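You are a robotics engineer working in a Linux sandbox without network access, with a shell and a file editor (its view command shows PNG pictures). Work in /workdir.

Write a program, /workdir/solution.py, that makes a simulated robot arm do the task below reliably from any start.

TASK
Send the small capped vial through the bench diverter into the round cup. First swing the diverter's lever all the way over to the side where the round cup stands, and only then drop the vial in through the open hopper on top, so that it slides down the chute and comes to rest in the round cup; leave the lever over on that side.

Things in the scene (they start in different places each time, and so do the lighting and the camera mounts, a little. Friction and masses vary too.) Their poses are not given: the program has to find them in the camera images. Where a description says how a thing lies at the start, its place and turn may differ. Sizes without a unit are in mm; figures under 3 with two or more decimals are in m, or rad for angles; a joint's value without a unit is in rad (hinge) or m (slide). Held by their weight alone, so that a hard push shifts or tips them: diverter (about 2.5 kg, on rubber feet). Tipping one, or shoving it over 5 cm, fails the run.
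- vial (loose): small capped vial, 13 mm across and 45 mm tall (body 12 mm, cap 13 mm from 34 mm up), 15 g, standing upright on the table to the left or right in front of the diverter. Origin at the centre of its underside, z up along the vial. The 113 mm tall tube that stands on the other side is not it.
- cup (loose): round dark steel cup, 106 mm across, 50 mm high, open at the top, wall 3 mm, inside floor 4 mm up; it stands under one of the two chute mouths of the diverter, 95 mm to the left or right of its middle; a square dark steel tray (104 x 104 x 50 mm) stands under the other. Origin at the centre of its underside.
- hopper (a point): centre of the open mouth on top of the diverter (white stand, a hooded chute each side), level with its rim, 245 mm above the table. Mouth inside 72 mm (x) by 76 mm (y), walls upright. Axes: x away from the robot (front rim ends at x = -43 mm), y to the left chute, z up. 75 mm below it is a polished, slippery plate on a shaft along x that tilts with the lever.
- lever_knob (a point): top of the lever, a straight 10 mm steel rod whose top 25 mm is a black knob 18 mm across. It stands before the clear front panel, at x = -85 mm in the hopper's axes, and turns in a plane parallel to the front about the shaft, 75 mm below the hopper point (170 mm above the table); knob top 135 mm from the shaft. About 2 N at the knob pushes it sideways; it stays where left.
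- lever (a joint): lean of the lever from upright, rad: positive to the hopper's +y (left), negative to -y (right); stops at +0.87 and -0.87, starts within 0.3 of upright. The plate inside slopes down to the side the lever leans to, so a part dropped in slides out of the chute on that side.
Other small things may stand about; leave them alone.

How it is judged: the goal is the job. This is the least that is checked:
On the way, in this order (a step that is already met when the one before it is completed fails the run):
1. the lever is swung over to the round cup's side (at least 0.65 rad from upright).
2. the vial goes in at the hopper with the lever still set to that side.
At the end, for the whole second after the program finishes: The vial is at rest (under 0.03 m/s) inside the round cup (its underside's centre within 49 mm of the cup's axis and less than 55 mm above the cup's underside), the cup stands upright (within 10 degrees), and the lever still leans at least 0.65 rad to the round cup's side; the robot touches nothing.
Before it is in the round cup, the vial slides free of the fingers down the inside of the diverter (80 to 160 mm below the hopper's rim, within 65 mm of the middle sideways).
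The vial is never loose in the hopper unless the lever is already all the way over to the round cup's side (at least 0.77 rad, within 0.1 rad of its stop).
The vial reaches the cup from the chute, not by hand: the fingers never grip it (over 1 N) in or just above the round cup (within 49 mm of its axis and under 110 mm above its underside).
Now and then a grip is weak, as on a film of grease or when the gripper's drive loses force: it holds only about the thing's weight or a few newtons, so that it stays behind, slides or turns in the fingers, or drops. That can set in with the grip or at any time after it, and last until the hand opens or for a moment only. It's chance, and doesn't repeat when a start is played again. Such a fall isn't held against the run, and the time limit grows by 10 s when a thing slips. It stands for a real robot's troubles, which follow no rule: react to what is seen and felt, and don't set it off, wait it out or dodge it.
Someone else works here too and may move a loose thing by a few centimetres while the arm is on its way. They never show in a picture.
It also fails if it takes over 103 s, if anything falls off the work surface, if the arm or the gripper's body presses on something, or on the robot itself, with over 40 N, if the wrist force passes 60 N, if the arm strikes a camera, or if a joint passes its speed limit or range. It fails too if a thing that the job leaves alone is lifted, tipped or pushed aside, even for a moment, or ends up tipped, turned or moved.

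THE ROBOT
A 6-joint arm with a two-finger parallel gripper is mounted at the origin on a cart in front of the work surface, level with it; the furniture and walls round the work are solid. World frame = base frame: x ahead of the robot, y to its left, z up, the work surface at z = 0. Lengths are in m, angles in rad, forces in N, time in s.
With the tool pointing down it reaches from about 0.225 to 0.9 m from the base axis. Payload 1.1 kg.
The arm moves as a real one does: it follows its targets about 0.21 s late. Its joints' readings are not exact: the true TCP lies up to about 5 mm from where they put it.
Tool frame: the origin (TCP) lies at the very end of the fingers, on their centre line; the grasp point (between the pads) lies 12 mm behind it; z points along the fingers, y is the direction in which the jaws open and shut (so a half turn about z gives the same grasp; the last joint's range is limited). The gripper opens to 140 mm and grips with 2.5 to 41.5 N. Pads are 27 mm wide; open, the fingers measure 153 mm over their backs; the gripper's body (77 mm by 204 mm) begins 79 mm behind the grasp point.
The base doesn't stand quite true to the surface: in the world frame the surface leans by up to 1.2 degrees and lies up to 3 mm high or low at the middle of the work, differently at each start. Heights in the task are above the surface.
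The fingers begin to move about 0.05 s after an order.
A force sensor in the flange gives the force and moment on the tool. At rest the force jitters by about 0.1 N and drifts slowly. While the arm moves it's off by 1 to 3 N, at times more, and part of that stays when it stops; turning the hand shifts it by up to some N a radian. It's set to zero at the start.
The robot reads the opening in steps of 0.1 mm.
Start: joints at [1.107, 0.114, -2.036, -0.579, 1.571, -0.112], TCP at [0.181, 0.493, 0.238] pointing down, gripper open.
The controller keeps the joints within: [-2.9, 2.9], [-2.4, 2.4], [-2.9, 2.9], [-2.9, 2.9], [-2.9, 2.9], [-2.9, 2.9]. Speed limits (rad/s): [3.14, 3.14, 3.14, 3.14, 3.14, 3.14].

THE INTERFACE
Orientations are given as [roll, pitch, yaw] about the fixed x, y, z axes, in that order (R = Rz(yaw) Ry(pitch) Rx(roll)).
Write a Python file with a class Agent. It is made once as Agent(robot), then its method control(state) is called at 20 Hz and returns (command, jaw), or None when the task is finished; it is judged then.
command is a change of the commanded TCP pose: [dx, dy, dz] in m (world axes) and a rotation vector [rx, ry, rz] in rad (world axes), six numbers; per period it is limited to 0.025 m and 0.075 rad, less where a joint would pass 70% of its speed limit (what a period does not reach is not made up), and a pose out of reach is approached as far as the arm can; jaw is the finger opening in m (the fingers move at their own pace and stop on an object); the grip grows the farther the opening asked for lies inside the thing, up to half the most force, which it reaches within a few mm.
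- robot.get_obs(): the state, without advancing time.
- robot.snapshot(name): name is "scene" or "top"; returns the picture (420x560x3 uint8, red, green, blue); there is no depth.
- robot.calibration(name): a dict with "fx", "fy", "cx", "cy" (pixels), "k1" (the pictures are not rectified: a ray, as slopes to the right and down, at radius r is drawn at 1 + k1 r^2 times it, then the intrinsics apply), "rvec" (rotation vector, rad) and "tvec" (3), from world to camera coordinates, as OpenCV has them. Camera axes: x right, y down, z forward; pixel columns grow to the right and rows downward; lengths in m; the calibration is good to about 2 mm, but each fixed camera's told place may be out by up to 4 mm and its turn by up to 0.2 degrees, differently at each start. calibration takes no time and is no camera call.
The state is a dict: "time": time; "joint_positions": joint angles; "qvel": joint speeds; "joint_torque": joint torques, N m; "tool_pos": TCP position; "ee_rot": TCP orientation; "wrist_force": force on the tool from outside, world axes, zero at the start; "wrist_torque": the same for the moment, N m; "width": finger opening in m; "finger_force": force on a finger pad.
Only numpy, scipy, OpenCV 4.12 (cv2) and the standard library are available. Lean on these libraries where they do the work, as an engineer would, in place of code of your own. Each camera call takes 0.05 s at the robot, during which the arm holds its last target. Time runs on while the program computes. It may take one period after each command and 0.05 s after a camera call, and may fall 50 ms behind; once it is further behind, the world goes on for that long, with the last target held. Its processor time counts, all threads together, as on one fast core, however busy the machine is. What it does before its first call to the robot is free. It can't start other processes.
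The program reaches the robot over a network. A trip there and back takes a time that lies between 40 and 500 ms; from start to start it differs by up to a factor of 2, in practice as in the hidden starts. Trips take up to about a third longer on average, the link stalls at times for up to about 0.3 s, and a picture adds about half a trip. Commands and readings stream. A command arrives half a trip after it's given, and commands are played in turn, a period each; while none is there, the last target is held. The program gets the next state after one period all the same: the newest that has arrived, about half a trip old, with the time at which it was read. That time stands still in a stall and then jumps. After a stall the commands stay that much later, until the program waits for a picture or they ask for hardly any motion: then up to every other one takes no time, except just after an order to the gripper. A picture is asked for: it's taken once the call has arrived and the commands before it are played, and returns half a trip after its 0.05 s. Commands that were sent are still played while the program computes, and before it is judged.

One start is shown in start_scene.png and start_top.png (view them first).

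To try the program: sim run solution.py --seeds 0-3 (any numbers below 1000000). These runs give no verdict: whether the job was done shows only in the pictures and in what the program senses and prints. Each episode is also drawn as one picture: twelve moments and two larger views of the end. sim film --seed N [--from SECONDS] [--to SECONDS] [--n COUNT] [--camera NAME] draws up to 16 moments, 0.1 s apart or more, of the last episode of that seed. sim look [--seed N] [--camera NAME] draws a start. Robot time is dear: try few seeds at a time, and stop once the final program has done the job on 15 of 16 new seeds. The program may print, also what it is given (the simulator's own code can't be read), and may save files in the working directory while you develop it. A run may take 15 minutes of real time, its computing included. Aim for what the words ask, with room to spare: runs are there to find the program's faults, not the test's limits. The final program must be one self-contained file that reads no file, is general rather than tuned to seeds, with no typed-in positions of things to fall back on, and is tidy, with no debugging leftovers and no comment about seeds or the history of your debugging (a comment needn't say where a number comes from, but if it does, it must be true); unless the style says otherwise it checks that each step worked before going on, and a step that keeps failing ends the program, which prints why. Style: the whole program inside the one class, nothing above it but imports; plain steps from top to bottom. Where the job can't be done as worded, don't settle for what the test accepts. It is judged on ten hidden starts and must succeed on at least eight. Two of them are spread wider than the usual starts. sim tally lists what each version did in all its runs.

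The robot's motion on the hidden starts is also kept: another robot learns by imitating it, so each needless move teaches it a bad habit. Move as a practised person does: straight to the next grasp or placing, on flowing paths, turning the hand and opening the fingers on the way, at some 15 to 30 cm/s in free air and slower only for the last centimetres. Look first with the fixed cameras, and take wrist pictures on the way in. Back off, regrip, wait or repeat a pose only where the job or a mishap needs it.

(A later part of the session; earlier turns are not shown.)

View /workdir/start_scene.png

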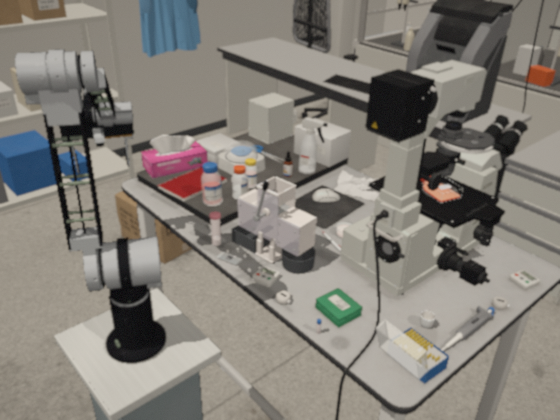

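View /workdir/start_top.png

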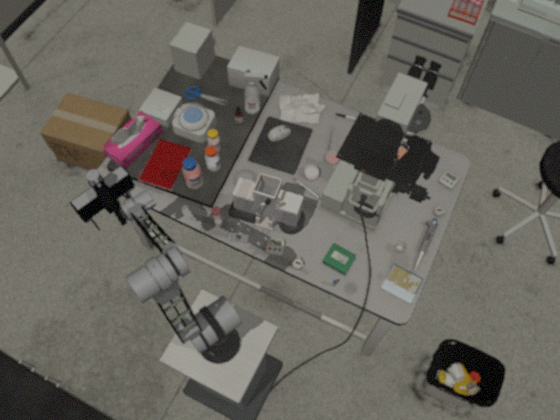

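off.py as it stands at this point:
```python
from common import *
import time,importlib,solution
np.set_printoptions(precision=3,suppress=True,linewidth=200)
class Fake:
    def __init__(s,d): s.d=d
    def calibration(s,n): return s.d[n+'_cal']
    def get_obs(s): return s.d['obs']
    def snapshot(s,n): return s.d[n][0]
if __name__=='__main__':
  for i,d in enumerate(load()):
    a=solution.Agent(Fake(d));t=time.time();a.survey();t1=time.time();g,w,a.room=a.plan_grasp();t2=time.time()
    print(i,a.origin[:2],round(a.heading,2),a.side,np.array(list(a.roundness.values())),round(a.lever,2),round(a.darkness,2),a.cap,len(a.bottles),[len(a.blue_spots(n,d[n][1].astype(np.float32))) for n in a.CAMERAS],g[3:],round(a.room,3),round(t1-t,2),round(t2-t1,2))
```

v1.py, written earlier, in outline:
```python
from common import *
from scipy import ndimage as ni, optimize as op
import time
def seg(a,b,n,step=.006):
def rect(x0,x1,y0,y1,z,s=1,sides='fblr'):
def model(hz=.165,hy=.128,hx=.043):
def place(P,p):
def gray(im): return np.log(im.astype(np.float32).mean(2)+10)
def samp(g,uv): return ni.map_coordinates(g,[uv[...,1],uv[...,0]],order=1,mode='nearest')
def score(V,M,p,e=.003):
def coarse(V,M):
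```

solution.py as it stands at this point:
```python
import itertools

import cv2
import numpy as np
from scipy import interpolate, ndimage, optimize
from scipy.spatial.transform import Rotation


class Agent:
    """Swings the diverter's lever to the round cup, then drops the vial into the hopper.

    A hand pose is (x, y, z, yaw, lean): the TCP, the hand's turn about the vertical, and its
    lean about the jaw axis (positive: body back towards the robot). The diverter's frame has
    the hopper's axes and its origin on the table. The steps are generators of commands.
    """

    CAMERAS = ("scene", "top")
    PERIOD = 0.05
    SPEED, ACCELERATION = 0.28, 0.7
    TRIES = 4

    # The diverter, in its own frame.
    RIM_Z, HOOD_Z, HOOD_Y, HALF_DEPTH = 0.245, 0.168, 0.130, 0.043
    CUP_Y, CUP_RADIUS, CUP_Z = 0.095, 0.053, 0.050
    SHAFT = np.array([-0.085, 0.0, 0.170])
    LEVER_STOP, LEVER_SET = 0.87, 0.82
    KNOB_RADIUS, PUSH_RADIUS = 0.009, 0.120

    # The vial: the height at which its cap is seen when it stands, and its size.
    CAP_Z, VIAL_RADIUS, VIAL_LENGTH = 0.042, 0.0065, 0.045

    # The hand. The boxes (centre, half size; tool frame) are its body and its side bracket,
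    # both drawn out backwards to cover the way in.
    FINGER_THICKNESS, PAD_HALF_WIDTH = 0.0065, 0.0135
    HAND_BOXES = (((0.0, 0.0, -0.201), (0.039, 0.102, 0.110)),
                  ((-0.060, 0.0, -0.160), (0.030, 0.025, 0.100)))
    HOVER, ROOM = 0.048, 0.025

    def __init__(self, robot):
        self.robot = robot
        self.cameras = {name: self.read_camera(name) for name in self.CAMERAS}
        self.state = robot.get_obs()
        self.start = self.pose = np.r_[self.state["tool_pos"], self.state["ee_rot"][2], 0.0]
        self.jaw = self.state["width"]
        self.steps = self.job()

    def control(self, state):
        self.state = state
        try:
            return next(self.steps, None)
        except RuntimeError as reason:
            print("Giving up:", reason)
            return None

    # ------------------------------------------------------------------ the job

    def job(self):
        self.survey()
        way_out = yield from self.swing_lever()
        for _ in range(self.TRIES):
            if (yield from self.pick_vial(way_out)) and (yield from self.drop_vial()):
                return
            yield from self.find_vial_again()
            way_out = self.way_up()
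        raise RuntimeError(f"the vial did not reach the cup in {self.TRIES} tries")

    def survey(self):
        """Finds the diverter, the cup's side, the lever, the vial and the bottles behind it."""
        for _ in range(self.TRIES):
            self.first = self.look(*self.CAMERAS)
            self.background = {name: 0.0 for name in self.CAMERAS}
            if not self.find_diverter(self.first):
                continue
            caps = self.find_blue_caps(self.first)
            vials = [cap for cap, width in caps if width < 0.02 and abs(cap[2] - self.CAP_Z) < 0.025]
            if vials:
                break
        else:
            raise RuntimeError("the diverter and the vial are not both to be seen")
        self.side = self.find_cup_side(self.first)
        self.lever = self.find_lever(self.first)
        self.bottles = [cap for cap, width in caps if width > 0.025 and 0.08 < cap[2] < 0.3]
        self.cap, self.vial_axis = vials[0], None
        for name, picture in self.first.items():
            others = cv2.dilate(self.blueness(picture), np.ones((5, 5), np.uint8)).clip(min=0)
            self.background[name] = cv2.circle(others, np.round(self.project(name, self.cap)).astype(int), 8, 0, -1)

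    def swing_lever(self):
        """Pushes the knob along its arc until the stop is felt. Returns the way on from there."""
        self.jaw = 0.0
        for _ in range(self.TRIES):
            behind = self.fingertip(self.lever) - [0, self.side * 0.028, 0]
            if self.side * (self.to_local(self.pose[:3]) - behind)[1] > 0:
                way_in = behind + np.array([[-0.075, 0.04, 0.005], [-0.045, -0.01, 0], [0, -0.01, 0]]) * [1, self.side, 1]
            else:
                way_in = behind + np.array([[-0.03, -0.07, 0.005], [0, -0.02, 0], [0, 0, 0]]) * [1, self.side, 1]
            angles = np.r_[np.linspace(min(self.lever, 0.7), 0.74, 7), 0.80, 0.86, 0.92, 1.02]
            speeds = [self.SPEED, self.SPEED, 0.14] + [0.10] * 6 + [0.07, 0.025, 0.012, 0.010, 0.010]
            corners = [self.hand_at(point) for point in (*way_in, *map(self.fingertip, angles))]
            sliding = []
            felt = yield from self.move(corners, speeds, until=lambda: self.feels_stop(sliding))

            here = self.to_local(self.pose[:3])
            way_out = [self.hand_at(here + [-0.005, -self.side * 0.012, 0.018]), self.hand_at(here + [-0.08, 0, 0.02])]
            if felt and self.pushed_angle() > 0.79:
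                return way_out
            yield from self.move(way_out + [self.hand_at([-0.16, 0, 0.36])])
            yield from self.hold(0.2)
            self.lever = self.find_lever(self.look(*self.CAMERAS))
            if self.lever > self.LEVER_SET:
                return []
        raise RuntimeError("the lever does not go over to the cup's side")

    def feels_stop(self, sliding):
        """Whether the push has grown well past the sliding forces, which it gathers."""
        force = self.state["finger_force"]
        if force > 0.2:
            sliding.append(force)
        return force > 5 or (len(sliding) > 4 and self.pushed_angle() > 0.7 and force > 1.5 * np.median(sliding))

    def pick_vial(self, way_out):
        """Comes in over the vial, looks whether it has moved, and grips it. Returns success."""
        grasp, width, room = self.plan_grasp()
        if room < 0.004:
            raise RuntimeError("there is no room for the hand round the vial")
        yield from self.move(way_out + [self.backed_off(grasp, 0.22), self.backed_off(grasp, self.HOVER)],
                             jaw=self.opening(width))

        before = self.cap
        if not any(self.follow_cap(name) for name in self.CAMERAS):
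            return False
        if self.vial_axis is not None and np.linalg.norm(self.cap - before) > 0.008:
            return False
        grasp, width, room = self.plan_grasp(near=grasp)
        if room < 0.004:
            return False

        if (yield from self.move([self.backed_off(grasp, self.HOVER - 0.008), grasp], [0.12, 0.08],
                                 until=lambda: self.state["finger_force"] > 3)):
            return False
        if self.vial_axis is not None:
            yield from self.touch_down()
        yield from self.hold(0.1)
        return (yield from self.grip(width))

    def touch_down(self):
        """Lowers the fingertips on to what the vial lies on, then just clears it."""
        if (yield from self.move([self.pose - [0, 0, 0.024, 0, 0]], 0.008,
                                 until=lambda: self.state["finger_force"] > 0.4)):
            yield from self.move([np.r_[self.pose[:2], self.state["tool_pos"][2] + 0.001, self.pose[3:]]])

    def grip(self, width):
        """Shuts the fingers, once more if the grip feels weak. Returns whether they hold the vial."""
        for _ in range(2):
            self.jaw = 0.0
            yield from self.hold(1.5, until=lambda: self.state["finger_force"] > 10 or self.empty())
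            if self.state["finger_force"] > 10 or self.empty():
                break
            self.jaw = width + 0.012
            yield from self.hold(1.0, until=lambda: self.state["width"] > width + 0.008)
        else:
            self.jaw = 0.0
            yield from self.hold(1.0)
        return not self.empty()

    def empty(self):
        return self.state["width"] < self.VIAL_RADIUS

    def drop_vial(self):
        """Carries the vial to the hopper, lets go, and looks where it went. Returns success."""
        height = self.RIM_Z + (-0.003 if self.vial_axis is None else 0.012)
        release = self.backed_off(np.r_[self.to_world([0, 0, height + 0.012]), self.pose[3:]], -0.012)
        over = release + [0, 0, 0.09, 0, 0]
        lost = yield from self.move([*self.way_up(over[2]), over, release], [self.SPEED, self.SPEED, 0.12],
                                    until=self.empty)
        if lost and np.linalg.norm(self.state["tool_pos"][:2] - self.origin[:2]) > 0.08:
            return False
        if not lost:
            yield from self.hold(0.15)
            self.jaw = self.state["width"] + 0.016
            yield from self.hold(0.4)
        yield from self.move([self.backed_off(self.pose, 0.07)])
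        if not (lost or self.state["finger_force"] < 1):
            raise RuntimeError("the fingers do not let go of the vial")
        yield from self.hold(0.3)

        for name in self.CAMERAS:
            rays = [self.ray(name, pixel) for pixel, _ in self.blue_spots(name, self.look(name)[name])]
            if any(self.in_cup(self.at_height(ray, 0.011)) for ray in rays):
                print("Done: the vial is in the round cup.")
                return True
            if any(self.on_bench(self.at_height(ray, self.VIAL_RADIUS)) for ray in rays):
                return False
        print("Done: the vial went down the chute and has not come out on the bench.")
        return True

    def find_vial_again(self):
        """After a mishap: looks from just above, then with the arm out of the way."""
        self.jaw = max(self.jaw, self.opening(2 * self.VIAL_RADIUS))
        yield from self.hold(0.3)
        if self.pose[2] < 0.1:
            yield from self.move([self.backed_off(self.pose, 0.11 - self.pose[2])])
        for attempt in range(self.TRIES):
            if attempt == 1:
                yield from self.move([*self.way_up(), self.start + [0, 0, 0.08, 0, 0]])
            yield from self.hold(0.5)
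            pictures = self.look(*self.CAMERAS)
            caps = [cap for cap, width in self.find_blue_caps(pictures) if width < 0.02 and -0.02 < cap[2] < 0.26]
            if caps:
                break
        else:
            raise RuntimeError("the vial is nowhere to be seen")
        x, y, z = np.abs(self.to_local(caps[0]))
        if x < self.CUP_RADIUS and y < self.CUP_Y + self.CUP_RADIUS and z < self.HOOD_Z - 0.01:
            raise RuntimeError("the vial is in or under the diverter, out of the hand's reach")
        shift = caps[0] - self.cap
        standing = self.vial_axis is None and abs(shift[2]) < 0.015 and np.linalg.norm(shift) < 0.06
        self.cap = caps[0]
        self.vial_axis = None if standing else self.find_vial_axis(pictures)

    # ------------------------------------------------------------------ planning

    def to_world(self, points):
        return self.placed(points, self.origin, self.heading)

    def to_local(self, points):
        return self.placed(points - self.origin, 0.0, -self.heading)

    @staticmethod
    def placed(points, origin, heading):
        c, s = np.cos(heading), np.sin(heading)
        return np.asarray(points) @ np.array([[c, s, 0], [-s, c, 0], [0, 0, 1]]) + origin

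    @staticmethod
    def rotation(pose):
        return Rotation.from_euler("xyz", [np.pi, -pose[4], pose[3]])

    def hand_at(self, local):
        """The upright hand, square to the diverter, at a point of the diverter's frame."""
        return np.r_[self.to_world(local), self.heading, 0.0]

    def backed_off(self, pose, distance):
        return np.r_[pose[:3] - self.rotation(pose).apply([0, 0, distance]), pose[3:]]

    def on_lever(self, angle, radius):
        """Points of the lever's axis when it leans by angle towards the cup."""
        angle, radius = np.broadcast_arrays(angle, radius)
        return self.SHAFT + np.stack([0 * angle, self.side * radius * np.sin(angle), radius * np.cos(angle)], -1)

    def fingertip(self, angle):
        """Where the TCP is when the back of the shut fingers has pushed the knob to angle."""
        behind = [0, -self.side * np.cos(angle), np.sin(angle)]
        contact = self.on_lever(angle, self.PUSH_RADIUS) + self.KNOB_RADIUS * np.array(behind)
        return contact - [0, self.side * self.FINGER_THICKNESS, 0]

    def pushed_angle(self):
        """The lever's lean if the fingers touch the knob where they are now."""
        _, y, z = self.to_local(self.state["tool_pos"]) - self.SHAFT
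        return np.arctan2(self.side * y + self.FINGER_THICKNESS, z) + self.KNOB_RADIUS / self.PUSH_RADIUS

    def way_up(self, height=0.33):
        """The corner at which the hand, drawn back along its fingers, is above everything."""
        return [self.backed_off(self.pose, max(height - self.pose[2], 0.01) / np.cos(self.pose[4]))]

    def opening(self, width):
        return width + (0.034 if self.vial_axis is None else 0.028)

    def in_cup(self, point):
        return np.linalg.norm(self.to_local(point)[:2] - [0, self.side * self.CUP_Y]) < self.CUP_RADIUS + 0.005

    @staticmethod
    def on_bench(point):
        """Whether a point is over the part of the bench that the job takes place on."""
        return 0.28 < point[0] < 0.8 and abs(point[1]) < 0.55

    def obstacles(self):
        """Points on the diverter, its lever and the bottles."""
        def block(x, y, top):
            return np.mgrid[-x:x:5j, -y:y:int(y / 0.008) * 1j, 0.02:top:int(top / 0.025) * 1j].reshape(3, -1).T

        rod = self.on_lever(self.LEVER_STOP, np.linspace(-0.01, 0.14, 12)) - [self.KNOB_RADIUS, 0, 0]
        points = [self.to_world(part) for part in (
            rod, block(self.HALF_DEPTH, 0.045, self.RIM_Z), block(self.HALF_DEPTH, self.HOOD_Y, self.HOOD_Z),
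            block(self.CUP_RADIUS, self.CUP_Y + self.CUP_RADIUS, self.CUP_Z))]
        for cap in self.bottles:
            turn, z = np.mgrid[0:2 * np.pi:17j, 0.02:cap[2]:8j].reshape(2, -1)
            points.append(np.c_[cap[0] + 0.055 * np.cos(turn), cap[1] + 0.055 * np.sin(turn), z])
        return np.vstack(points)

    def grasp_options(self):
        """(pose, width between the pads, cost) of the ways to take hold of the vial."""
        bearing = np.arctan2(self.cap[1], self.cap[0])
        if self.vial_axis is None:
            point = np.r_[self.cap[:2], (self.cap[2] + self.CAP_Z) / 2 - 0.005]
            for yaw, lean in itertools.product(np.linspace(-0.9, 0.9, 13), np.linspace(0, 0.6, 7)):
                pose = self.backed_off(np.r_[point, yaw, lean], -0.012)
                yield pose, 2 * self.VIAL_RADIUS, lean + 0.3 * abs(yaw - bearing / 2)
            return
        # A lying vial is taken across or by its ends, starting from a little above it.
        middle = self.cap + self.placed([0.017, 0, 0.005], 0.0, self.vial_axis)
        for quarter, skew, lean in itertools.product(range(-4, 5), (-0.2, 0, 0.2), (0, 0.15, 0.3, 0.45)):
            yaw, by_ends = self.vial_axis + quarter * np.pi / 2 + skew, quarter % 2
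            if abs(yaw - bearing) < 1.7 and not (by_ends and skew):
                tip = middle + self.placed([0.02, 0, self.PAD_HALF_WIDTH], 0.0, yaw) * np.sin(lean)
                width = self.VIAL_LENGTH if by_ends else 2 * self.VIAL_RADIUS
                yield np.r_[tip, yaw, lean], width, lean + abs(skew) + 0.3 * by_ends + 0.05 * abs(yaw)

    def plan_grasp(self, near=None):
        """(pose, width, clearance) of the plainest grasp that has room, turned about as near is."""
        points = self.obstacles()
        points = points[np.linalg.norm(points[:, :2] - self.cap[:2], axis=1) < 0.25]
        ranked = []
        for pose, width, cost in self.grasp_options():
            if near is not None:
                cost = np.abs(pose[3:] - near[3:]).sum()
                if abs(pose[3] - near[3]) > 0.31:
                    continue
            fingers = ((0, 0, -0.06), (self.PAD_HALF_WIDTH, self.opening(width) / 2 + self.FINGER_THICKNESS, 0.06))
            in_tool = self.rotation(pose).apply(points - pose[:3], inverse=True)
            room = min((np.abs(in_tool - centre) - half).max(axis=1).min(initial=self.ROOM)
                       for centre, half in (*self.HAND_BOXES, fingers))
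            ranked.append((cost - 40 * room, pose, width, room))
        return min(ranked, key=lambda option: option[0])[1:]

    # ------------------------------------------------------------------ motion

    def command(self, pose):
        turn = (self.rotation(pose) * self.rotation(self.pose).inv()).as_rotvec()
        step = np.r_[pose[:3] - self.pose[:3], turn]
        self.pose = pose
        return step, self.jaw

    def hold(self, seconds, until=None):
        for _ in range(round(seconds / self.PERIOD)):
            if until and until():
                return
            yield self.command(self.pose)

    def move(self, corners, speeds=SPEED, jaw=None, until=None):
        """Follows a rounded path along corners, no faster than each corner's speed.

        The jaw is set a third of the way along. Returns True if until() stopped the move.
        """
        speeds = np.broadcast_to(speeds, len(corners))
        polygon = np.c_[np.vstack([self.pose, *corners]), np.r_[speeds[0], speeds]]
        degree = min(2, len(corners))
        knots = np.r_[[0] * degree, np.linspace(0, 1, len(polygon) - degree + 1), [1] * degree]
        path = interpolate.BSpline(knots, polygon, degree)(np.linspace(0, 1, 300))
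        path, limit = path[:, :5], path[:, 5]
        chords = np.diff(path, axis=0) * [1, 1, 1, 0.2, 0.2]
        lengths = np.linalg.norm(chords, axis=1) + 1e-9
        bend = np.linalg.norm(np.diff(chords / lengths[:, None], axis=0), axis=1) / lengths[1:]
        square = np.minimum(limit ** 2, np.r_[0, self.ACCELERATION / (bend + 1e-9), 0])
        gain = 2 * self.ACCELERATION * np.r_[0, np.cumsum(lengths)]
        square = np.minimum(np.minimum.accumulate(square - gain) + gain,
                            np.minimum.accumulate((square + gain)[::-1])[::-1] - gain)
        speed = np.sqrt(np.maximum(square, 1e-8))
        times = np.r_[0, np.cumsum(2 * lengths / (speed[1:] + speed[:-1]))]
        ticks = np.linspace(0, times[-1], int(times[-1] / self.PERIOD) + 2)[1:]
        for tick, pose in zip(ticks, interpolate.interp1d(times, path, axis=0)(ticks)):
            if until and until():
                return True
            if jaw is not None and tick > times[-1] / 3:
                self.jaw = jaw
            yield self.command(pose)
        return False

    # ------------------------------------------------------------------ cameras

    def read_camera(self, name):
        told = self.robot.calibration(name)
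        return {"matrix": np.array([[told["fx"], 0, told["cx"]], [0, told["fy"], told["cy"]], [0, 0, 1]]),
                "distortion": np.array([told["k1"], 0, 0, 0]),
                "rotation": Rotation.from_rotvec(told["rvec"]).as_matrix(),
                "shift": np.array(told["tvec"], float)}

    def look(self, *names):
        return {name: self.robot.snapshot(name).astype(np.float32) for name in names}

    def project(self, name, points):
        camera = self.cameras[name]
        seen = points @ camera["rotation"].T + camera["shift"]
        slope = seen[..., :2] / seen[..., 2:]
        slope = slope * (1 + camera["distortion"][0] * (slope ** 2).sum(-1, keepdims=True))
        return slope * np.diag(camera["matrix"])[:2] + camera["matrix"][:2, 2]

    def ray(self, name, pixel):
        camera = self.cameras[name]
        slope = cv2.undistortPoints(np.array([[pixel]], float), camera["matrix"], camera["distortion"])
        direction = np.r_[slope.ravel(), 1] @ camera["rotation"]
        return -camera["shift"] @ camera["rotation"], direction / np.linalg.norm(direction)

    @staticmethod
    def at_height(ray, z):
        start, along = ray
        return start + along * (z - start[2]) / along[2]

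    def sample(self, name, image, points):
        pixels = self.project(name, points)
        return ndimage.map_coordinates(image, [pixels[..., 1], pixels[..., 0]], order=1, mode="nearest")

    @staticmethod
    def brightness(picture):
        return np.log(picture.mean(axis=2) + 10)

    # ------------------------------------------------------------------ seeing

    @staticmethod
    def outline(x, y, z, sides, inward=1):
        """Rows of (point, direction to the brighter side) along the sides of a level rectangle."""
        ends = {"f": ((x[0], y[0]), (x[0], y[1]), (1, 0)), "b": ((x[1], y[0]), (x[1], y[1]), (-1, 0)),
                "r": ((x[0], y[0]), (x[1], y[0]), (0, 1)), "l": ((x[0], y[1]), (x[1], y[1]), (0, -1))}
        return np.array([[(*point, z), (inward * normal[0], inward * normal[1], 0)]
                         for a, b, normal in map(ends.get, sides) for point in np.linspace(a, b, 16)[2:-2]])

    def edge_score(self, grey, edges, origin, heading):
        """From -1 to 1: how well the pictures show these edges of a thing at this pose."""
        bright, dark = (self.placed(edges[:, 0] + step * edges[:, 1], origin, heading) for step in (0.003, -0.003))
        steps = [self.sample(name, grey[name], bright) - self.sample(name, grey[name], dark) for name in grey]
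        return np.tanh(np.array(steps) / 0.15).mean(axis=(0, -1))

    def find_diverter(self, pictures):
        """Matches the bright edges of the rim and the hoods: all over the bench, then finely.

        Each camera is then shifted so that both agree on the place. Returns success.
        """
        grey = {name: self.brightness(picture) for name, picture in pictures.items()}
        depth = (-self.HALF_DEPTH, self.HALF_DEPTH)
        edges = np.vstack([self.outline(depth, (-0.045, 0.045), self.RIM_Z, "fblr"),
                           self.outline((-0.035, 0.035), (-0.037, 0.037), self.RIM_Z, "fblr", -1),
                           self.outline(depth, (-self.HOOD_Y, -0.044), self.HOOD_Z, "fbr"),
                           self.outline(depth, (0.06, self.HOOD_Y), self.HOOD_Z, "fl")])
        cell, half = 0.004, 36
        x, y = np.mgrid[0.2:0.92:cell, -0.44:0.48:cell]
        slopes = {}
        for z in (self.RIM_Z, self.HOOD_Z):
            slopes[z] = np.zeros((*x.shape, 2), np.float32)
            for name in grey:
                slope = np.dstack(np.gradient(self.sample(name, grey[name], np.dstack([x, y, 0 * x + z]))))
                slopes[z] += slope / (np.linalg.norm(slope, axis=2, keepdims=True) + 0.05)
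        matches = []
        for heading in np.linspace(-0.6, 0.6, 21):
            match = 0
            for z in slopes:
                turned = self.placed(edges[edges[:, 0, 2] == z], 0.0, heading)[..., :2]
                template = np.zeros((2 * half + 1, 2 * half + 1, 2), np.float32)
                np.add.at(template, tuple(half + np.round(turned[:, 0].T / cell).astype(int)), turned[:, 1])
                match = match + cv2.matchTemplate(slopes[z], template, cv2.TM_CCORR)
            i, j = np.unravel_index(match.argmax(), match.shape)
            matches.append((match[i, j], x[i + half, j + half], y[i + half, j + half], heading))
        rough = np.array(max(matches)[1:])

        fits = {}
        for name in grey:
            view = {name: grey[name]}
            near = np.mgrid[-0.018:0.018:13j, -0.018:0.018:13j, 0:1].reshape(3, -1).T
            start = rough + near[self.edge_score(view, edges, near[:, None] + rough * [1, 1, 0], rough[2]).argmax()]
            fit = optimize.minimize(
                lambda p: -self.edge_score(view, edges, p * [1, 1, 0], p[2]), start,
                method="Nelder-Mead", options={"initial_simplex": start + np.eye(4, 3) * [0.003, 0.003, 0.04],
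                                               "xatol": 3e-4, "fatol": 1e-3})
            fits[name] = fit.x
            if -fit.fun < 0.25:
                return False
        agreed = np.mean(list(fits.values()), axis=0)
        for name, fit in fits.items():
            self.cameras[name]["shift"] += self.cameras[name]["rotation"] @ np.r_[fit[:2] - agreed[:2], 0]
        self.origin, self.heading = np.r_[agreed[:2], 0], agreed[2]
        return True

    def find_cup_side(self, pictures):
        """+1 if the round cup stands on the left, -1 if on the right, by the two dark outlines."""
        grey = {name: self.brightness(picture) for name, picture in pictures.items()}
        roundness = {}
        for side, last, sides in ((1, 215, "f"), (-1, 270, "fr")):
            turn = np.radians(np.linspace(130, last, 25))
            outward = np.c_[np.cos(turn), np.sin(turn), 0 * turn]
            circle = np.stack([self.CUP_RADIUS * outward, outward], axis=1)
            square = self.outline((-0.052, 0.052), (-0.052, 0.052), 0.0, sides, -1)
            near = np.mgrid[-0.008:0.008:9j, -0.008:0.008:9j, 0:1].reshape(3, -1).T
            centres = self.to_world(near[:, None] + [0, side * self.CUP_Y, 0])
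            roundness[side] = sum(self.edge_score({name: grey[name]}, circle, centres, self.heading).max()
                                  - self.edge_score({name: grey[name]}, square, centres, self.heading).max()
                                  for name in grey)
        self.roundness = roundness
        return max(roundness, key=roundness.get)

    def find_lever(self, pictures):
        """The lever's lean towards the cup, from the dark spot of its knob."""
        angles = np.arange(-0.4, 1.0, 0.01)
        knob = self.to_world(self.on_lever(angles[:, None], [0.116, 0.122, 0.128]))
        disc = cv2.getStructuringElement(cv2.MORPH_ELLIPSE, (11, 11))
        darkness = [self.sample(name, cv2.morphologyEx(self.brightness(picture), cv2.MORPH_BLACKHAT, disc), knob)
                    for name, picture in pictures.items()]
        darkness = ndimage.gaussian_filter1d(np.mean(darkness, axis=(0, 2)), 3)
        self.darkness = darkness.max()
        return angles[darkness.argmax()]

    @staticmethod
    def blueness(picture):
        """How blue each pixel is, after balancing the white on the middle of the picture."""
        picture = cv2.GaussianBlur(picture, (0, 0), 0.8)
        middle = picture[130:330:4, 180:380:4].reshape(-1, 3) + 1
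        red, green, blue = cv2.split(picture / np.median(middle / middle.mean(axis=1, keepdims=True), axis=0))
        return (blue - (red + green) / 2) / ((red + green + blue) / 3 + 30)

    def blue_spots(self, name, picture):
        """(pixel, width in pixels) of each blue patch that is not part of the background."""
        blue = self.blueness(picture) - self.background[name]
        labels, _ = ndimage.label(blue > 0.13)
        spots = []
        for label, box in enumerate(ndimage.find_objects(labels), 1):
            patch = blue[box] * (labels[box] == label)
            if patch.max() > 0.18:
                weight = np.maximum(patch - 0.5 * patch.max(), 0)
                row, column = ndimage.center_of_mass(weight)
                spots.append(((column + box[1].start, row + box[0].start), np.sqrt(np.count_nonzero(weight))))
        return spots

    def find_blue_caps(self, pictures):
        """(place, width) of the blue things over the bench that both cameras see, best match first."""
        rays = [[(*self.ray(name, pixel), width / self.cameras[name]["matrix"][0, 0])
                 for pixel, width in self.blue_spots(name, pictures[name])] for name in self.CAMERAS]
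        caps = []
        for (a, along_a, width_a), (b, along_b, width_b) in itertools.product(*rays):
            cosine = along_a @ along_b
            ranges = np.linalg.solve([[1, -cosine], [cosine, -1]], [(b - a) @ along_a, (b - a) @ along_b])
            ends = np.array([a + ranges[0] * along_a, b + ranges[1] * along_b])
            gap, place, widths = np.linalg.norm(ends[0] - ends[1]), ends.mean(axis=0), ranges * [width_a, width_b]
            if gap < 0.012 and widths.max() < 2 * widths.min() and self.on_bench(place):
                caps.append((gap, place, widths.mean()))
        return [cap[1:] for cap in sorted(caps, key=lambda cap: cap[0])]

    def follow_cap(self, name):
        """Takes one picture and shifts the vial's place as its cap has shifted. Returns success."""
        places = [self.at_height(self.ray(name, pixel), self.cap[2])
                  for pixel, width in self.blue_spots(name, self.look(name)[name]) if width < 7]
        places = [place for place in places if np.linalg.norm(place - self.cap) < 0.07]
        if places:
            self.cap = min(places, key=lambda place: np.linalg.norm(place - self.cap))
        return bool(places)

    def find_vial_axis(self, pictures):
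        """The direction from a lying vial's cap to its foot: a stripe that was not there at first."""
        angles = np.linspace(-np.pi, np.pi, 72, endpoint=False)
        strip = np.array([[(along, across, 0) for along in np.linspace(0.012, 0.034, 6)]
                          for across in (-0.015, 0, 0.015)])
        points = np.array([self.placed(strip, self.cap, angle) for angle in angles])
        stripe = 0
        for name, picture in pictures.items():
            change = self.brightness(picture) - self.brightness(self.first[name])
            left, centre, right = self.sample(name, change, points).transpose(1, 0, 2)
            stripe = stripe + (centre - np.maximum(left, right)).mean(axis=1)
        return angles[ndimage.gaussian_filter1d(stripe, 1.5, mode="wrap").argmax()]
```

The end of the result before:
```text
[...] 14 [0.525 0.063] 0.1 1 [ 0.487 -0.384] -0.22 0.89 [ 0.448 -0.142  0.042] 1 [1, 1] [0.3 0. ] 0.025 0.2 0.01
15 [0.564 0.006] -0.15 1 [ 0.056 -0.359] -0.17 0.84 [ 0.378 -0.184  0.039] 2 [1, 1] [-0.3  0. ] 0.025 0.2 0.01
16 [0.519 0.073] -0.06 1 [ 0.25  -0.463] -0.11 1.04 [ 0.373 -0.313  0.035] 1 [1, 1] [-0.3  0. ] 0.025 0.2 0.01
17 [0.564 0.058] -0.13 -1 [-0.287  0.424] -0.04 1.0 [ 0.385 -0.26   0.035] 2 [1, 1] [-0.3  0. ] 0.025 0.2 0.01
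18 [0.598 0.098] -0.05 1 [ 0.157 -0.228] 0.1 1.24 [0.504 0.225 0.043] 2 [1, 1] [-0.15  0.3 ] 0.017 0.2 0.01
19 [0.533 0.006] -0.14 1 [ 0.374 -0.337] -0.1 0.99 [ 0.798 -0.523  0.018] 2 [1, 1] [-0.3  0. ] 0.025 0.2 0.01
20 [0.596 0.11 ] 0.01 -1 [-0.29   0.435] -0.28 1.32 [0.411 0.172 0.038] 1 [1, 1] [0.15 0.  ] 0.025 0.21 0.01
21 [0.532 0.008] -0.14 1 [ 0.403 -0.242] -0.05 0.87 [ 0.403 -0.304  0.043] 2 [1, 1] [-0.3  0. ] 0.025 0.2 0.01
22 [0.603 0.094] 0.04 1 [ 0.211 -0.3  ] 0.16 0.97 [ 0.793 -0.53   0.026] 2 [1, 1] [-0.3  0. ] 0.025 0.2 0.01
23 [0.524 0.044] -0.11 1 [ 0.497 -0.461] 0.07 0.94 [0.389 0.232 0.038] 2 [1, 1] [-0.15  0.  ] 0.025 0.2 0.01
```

```bash
cd /workdir; python3 - <<'E'
s=open('solution.py').read()
s=s.replace('''            vials = [cap for cap, width in caps if width < 0.02 and abs(cap[2] - self.CAP_Z) < 0.025]
''','''            vials = [cap for cap, width in caps
                     if width < 0.02 and abs(cap[2] - self.CAP_Z) < 0.025 and self.to_local(cap)[0] < 0.03]
''').replace("self.cap, self.vial_axis = vials[0], None","self.cap, self.vial_axis = min(vials, key=lambda cap: abs(cap[2] - self.CAP_Z)), None")
open('solution.py','w').write(s)
E
python3 off.py | sed -n '20p;23p'
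cat > clr.py <<'E'
from off import *
from scipy.spatial.transform import Rotation as Ro
import io,contextlib
d0=load()[0];rng=np.random.default_rng(1)
class T(solution.Agent):
    def survey(s):
        s.origin=np.r_[rng.uniform(.5,.62),rng.uniform(-.04,.13),0];s.heading=rng.uniform(-.22,.18);s.side=rng.choice([-1,1]);s.lever=s.l0=rng.uniform(-.3,.3)
        s.bottles=[np.array([.51,.399,.19])];s.vial_axis=None;s.ph='lever'
        while 1:
            s.cap=np.r_[rng.uniform(.365,.51),rng.choice([-1,1])*rng.uniform(.12,.36),.042];l=s.to_local(s.cap)
            if l[0]<-.08 and not(s.cap[0]>.42 and s.cap[1]>.26) and not(s.cap[0]>.42 and s.cap[1]<-.17): break
    def follow_cap(s,n): s.cap=s.cap+np.r_[rng.uniform(-.018,.018,2),0]*(s.k==0);s.k+=1;return True
    def pick_vial(s,w): s.ph='pick';return (yield from super().pick_vial(w))
    def drop_vial(s): s.ph='drop';s.g=s.pose;return (yield from super().drop_vial())
    def look(s,*n): return {k:None for k in n}
    def blue_spots(s,*a): return []
    def find_vial_again(s): s.again=1;yield from s.hold(.1)
def sd(P,c,h):
    o=np.abs(P-c)-h;return (np.linalg.norm(np.maximum(o,0),axis=1)+np.minimum(o.max(1),0)).min()
R=[]
for it in range(250):
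    a=T(Fake(d0));a.k=0;a.again=0;act=a.pose.copy();a1=act.copy();st=dict(d0['obs']);m={};n=0;txt=io.StringIO();obs=None;a.g=np.zeros(5);vm=0
    while 1:
        with contextlib.redirect_stdout(txt): c=a.control(st)
        if c is None:break
        n+=1;a1+=(a.pose-a1)*.33;act+=(a1-act)*.33;st=dict(st,tool_pos=act[:3].copy(),finger_force=0.,width=max(a.jaw,.0124))
        if obs is None: obs=a.obstacles();rod0=a.to_world(a.on_lever(a.l0,np.linspace(0,.135,20)));rod=obs[:12]+a.placed([.009,0,0],0,a.heading);touched=0
        if a.ph=='lever':
            l=a.to_local(act[:3]);touched|=abs(l[0]+.085)<.004 and a.pushed_angle()>a.l0-.1
            if touched: st['finger_force']=.8 if a.pushed_angle()<.89 else 3
        elif a.jaw==0 and (a.ph=='drop' or act[2]<.05): st['finger_force']=20
        tl=lambda P:a.rotation(act).apply(P-act[:3],inverse=True)
        P=tl(obs if a.ph!='lever' else obs[12:])
        v={a.ph+'_body':min(sd(P,(0,0,-.13),(.039,.102,.04)),sd(P,(0,0,-.2),(.04,.04,.05)),sd(P,(-.06,0,-.1),(.03,.025,.04)))}
        if a.ph=='lever' and not touched and abs(a.to_local(act[:3])[0]+.085)>.004: v['in_finger']=sd(tl(rod0),(0,0,-.05),(.0135,.0065,.05))-.009
        if a.ph=='pick' and act[2]<.24: v['pick_finger']=sd(P,(0,0,-.05),(.0135,.03,.05))
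        if a.ph=='pick' and a.jaw>0: v['pick_fknob']=sd(tl(rod),(0,0,-.05),(.0135,.03,.05))-.009
        if a.ph=='drop' and np.linalg.norm(act[:2]-a.origin[:2])>.02: v['carry']=sd(obs-act[:3],(0,0,-.005),(.014,.014,.03))
        for k in v:m[k]=min(m.get(k,1),v[k])
    R.append((m,n/20,a.again,txt.getvalue()[:30],a.cap,a.to_local(a.cap),a.side,a.g[3:]))
for k in R[0][0]:
    x=np.array([r[0].get(k,1) for r in R]);print(k,np.percentile(x,[0,2,10,50]))
    for i in x.argsort()[:3]:print('    ',round(x[i],3),*R[i][2:])
print(np.percentile([r[1] for r in R],[0,50,100]),sum(r[2] for r in R),[r[3:] for r in R if r[3][0]!='D'])
E
python3 clr.py
```

```text
19 [0.533 0.006] -0.14 1 [ 0.374 -0.337] -0.1 0.99 [0.381 0.288 0.044] 2 [1, 1] [0.3 0. ] 0.025 0.2 0.01
22 [0.603 0.094] 0.04 1 [ 0.211 -0.3  ] 0.16 0.97 [0.41  0.238 0.047] 2 [1, 1] [0.3 0. ] 0.025 0.2 0.01
lever_body [0.097 0.097 0.097 0.097]
     0.097 0 Done: the vial went down the c [0.448 0.143 0.042] [-0.112  0.004  0.042] -1 [-0.   0.4]
     0.097 0 Done: the vial went down the c [0.354 0.251 0.042] [-0.254  0.108  0.042] -1 [0.3 0. ]
     0.097 0 Done: the vial went down the c [0.389 0.111 0.042] [-0.152  0.034  0.042] -1 [0.15 0.1 ]
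in_finger [0.009 0.01  0.012 0.017]
     0.009 0 Done: the vial went down the c [ 0.392 -0.143  0.042] [-0.171 -0.192  0.042] 1 [-0.15  0.  ]
     0.009 0 Done: the vial went down the c [0.377 0.31  0.042] [-0.216  0.228  0.042] 1 [0.3 0. ]
     0.01 0 Done: the vial went down the c [0.426 0.235 0.042] [-0.145  0.147  0.042] 1 [-0.3  0.1]
pick_body [0.008 0.013 0.02  0.034]
     0.008 0 Done: the vial went down the c [0.466 0.249 0.042] [-0.079  0.18   0.042] 1 [-0.15  0.4 ]
     0.01 0 Done: the vial went down the c [0.405 0.236 0.042] [-0.099  0.237  0.042] 1 [-0.   0.1]
     0.011 0 Done: the vial went down the c [0.472 0.236 0.042] [-0.088  0.141  0.042] -1 [-0.15  0.1 ]
pick_fknob [0.019 0.021 0.024 0.03 ]
     0.019 0 Done: the vial went down the c [0.364 0.189 0.042] [-0.135  0.097  0.042] 1 [-0.15  0.2 ]
     0.02 0 Done: the vial went down the c [0.491 0.182 0.042] [-0.11   0.155  0.042] 1 [-0.   0.3]
     0.02 0 Done: the vial went down the c [0.435 0.151 0.042] [-0.108  0.058  0.042] 1 [-0.15  0.4 ]
pick_finger [0.01  0.018 0.035 0.069]
     0.01 0 Done: the vial went down the c [0.443 0.154 0.042] [-0.073  0.138  0.042] 1 [-0.   0.5]
     0.013 0 Done: the vial went down the c [0.466 0.112 0.042] [-0.075 -0.007  0.042] 1 [-0.   0.6]
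     0.015 0 Done: the vial went down the c [0.466 0.249 0.042] [-0.079  0.18   0.042] 1 [-0.15  0.4 ]
drop_body [0.008 0.014 0.022 0.037]
     0.008 0 Done: the vial went down the c [0.466 0.249 0.042] [-0.079  0.18   0.042] 1 [-0.15  0.4 ]
     0.009 0 Done: the vial went down the c [0.482 0.216 0.042] [-0.154  0.198  0.042] 1 [0.9 0. ]
     0.011 0 Done: the vial went down the c [0.472 0.236 0.042] [-0.088  0.141  0.042] -1 [-0.15  0.1 ]
carry [0.002 0.002 0.004 0.006]
     0.002 0 Done: the vial went down the c [0.443 0.154 0.042] [-0.073  0.138  0.042] 1 [-0.   0.5]
     0.002 0 Done: the vial went down the c [ 0.38  -0.327  0.042] [-0.155 -0.447  0.042] 1 [-0.3  0. ]
     0.002 0 Done: the vial went down the c [ 0.355 -0.305  0.042] [-0.242 -0.383  0.042] -1 [-0.3  0. ]
[10.85 12.05 13.65] 0 []
```

```bash
cd /workdir; python3 - <<'E'
s=open('solution.py').read()
a=s.index('    def way_up');b=s.index('    def opening')
s=s[:a]+'''    def way_up(self):
        """Corners that draw the hand back along its fingers, then lift it above everything."""
        drawn_back = self.backed_off(self.pose, max(0.19 - self.pose[2], 0.01))
        above = np.r_[drawn_back[:2], max(0.33, drawn_back[2] + 0.01), drawn_back[3:]]
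        return [drawn_back, above] if self.pose[2] < 0.3 else []

'''+s[b:]
s=s.replace('''        over = release + [0, 0, 0.09, 0, 0]
        lost = yield from self.move([*self.way_up(over[2]), over, release], [self.SPEED, self.SPEED, 0.12],
                                    until=self.empty)
''','''        way = self.way_up() + [release + [0, 0, rise, 0, 0] for rise in (0.095, 0.025, 0)]
        lost = yield from self.move(way, [self.SPEED] * (len(way) - 2) + [0.15, 0.1], until=self.empty)
''')
s=s.replace('''            if near is not None:
                cost =''','''            if np.linalg.norm(self.backed_off(pose, 0.43)[:2]) < 0.28:  # the wrist would fold into the base
                continue
            if near is not None:
                cost =''').replace("return min(ranked, key=lambda option: option[0])[1:]","return min(ranked, key=lambda option: option[0], default=(0, near, 0, 0))[1:]")
open('solution.py','w').write(s)
t=open('tail.py').read()
t=t[:t.index('    def survey')]+'''    def survey(s):
        super().survey();s.note('div',s.origin,round(s.heading,2),'side',s.side,np.array(list(s.roundness.values())),'lever',round(s.lever,2),'vial',s.cap,s.to_local(s.cap))
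    def plan_grasp(s,**k):
        g=super().plan_grasp(**k);s.note('grasp',s.cap,s.vial_axis,g[0],g[1],round(g[2],3));return g
    def find_lever(s,p):
        a=super().find_lever(p)
        if s.L: s.note('lever',round(a,2),round(s.darkness,2))
        return a
    def swing_lever(s):
        r=yield from super().swing_lever()
        s.note('stop at',round(s.pushed_angle(),3),round(s.state['finger_force'],2));return r
    def grip(s,w):
        r=yield from super().grip(w)
        s.note('grip',r,round(s.state['width'],4),round(s.state['finger_force'],1));return r
    def find_vial_again(s):
        s.note('again',s.pose)
        yield from super().find_vial_again()
        s.note('found',s.cap,s.vial_axis)
    def job(s):
        yield from super().job()
        yield from s.hold(.3)
        p=s.look('scene','top');s.find_lever({'scene':p['scene']})
'''
open('tail.py','w').write(t)
E
python3 clr.py | grep -v '^    '; cat solution.py tail.py > dev.py; sim run dev.py --seeds 4-11 | grep -v drawn
cat > cups.py <<'E'
from v1 import *
import sys
t=[]
for f in sorted(glob.glob('logs/*'))[-int(sys.argv[1]):]:
  d=pickle.load(open(f,'rb'));r=[]
  for n,im,o,p in d['P'][-2:]:
    uv=proj(d['cal'][n],place(np.array([0,d['side']*.07,.12]),np.r_[d['origin'],d['heading']]))
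    r.append(cv2.resize(cv2.getRectSubPix(im,(100,100) if n=='scene' else (70,70),tuple(uv)),(300,300),interpolation=cv2.INTER_CUBIC))
  r=cv2.hconcat(r);cv2.putText(r,f[-8:-4],(5,20),0,.7,(255,255,0),2);t.append(r)
t+=[t[0]*0]*(-len(t)%3)
cv2.imwrite('z.png',cv2.convertScaleAbs(cv2.vconcat([cv2.hconcat(t[i:i+3]) for i in range(0,len(t),3)])[...,::-1],alpha=1.2))
E
python3 cups.py 8
```

View /workdir/z.png

```text
lever_body [0.097 0.097 0.097 0.097]
in_finger [0.009 0.01  0.012 0.017]
pick_body [0.006 0.011 0.02  0.034]
pick_fknob [0.019 0.021 0.024 0.03 ]
pick_finger [0.007 0.018 0.035 0.069]
drop_body [0.005 0.014 0.024 0.04 ]
carry [0.003 0.007 0.021 0.036]
[11.1   12.425 14.2  ] 0 []
seed 4: ran (20.88 s, 0.23 s of it while the program computed)
  peaks (forces smoothed over 0.04 s; joint_speed as a share of its limit): {'wrist_N': 14.62, 'joint_speed': 0.26}
  printed:
    logs/r_1799219990817.pkl
    0.00 lever -0.11 1.0
    0.00 div [0.571 0.    0.   ] -0.14 side 1 [ 0.116 -0.316] lever -0.11 vial [0.469 0.24  0.043] [-0.135  0.222  0.043]
    7.12 stop at 0.852 1.52
    7.12 grasp [0.469 0.24  0.043] None [0.469 0.24  0.026 0.75  0.   ] 0.013 0.025
    9.22 grasp [0.467 0.238 0.043] None [0.467 0.238 0.026 0.75  0.   ] 0.013 0.022
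    11.69 grip True 0.0127 20.6
    Done: the vial went down the chute and has not come out on the bench.
    17.86 lever 0.88 0.51
seed 5: ran (20.56 s, 0.22 s of it while the program computed)
  peaks (forces smoothed over 0.04 s; joint_speed as a share of its limit): {'wrist_N': 15.52, 'joint_speed': 0.49}
  printed:
    logs/r_1799219990795.pkl
    0.00 lever 0.2 1.2
    0.00 div [0.555 0.01  0.   ] -0.07 side 1 [ 0.25  -0.261] lever 0.2 vial [0.455 0.23  0.047] [-0.115  0.212  0.047]
    6.82 stop at 0.873 1.39
    6.82 grasp [0.455 0.23  0.047] None [0.46  0.232 0.029 0.3   0.4  ] 0.013 0.023
    8.74 grasp [0.456 0.231 0.047] None [0.462 0.233 0.029 0.3   0.5  ] 0.013 0.025
    11.18 grip True 0.0124 20.8
    Done: the vial went down the chute and has not come out on the bench.
    17.52 lever 0.84 1.09
seed 6: ran (19.81 s, 0.22 s of it while the program computed)
  peaks (forces smoothed over 0.04 s; joint_speed as a share of its limit): {'wrist_N': 18.53, 'joint_speed': 0.43}
  printed:
    logs/r_1799219990802.pkl
    0.00 lever 0.24 0.62
    0.00 div [0.559 0.067 0.   ] -0.06 side -1 [-0.375  0.326] lever 0.24 vial [ 0.462 -0.122  0.043] [-0.086 -0.194  0.043]
    6.98 stop at 0.915 1.68
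    6.98 grasp [ 0.462 -0.122  0.043] None [ 0.462 -0.122  0.026  0.9    0.   ] 0.013 0.025
    9.12 grasp [ 0.461 -0.122  0.043] None [ 0.461 -0.122  0.026  0.9    0.   ] 0.013 0.025
    11.47 grip True 0.0125 20.7
    Done: the vial is in the round cup.
    16.78 lever 0.87 0.76
seed 7: ran (47.49 s, 0.23 s of it while the program computed)
  peaks (forces smoothed over 0.04 s; joint_speed as a share of its limit): {'wrist_N': 12.79, 'joint_speed': 0.26}
  printed:
    logs/r_1799219990789.pkl
    0.00 lever 0.05 0.95
    0.00 div [0.577 0.096 0.   ] -0.09 side 1 [ 0.281 -0.256] lever 0.05 vial [0.378 0.329 0.046] [-0.219  0.214  0.046]
    6.33 stop at 0.827 1.92
    6.33 grasp [0.378 0.329 0.046] None [0.378 0.329 0.027 0.3   0.   ] 0.013 0.025
    8.25 again [0.378 0.329 0.075 0.3   0.   ]
    14.99 found [0.378 0.329 0.045] None
    14.99 grasp [0.378 0.329 0.045] None [0.378 0.329 0.027 0.3   0.   ] 0.013 0.025
    18.27 again [0.378 0.329 0.075 0.3   0.   ]
    25.16 found [0.378 0.329 0.046] None
    25.16 grasp [0.378 0.329 0.046] None [0.378 0.329 0.027 0.3   0.   ] 0.013 0.025
    28.29 again [0.378 0.329 0.075 0.3   0.   ]
    34.88 found [0.378 0.329 0.046] None
    34.88 grasp [0.378 0.329 0.046] None [0.378 0.329 0.027 0.3   0.   ] 0.013 0.025
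    38.05 again [0.378 0.329 0.075 0.3   0.   ]
    44.83 found [0.378 0.329 0.046] None
    Giving up: the vial did not reach the cup in 4 tries
seed 8: ran (45.64 s, 0.19 s of it while the program computed)
  peaks (forces smoothed over 0.04 s; joint_speed as a share of its limit): {'wrist_N': 13.49, 'joint_speed': 0.27}; upsets: ['vial was moved 16 mm at 8.6 s']
  printed:
    logs/r_1799220006919.pkl
    0.00 lever 0.04 0.95
    0.00 div [0.544 0.047 0.   ] 0.07 side 1 [ 0.124 -0.325] lever 0.04 vial [0.383 0.3   0.044] [-0.142  0.264  0.044]
    6.51 stop at 0.869 1.39
    6.51 grasp [0.383 0.3   0.044] None [0.383 0.3   0.026 0.3   0.   ] 0.013 0.025
    8.51 again [0.383 0.3   0.074 0.3   0.   ]
    15.09 found [0.392 0.314 0.044] None
    15.09 grasp [0.392 0.314 0.044] None [0.392 0.314 0.026 0.3   0.   ] 0.013 0.025
    18.12 again [0.392 0.314 0.074 0.3   0.   ]
    24.62 found [0.392 0.314 0.044] None
    24.62 grasp [0.392 0.314 0.044] None [0.392 0.314 0.026 0.3   0.   ] 0.013 0.025
    27.66 again [0.392 0.314 0.074 0.3   0.   ]
    33.92 found [0.392 0.314 0.044] None
    33.92 grasp [0.392 0.314 0.044] None [0.392 0.314 0.026 0.3   0.   ] 0.013 0.025
    36.92 again [0.392 0.314 0.074 0.3   0.   ]
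    43.16 found [0.392 0.314 0.044] None
    Giving up: the vial did not reach the cup in 4 tries
seed 9: ran (22.02 s, 0.23 s of it while the program computed)
  peaks (forces smoothed over 0.04 s; joint_speed as a share of its limit): {'wrist_N': 15.59, 'joint_speed': 0.29}; upsets: ['vial was moved 22 mm at 10.3 s']
  printed:
    logs/r_1799220007249.pkl
    0.00 lever -0.24 1.29
    0.00 div [0.583 0.097 0.   ] 0.06 side -1 [-0.149  0.295] lever -0.24 vial [0.387 0.328 0.044] [-0.182  0.243  0.044]
    7.66 stop at 0.93 1.62
    7.66 grasp [0.387 0.328 0.044] None [0.387 0.328 0.026 0.3   0.   ] 0.013 0.025
    10.11 grasp [0.367 0.317 0.044] None [0.367 0.317 0.026 0.3   0.   ] 0.013 0.025
    12.49 grip True 0.0125 20.7
    Done: the vial went down the chute and has not come out on the bench.
    18.96 lever 0.87 1.11
seed 10: ran (19.62 s, 0.23 s of it while the program computed)
  peaks (forces smoothed over 0.04 s; joint_speed as a share of its limit): {'wrist_N': 15.25, 'joint_speed': 0.29}
  printed:
    logs/r_1799220007369.pkl
    0.00 lever 0.11 0.61
    0.00 div [0.526 0.021 0.   ] -0.12 side -1 [-0.424  0.335] lever 0.11 vial [0.398 0.275 0.045] [-0.156  0.238  0.045]
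    6.71 stop at 0.924 1.37
    6.71 grasp [0.398 0.275 0.045] None [0.398 0.275 0.027 0.3   0.   ] 0.013 0.025
    9.17 grasp [0.399 0.276 0.045] None [0.399 0.276 0.027 0.3   0.   ] 0.013 0.025
    11.34 grip True 0.0124 20.8
    Done: the vial went down the chute and has not come out on the bench.
    17.06 lever 0.87 0.7
seed 11: ran (20.75 s, 0.23 s of it while the program computed)
  peaks (forces smoothed over 0.04 s; joint_speed as a share of its limit): {'wrist_N': 16.62, 'joint_speed': 0.34}
  printed:
    logs/r_1799220022584.pkl
    0.00 lever 0.23 1.19
    0.00 div [ 0.517 -0.022  0.   ] -0.14 side 1 [ 0.607 -0.446] lever 0.23 vial [ 0.379 -0.164  0.042] [-0.117 -0.16   0.042]
    7.58 stop at 0.929 1.45
    7.58 grasp [ 0.379 -0.164  0.042] None [ 0.379 -0.164  0.025 -0.15   0.   ] 0.013 0.025
    9.80 grasp [ 0.38  -0.164  0.042] None [ 0.38  -0.164  0.025 -0.15   0.   ] 0.013 0.025
    12.35 grip True 0.0125 20.7
    Done: the vial is in the round cup.
    17.62 lever 0.88 1.02
8 run
```

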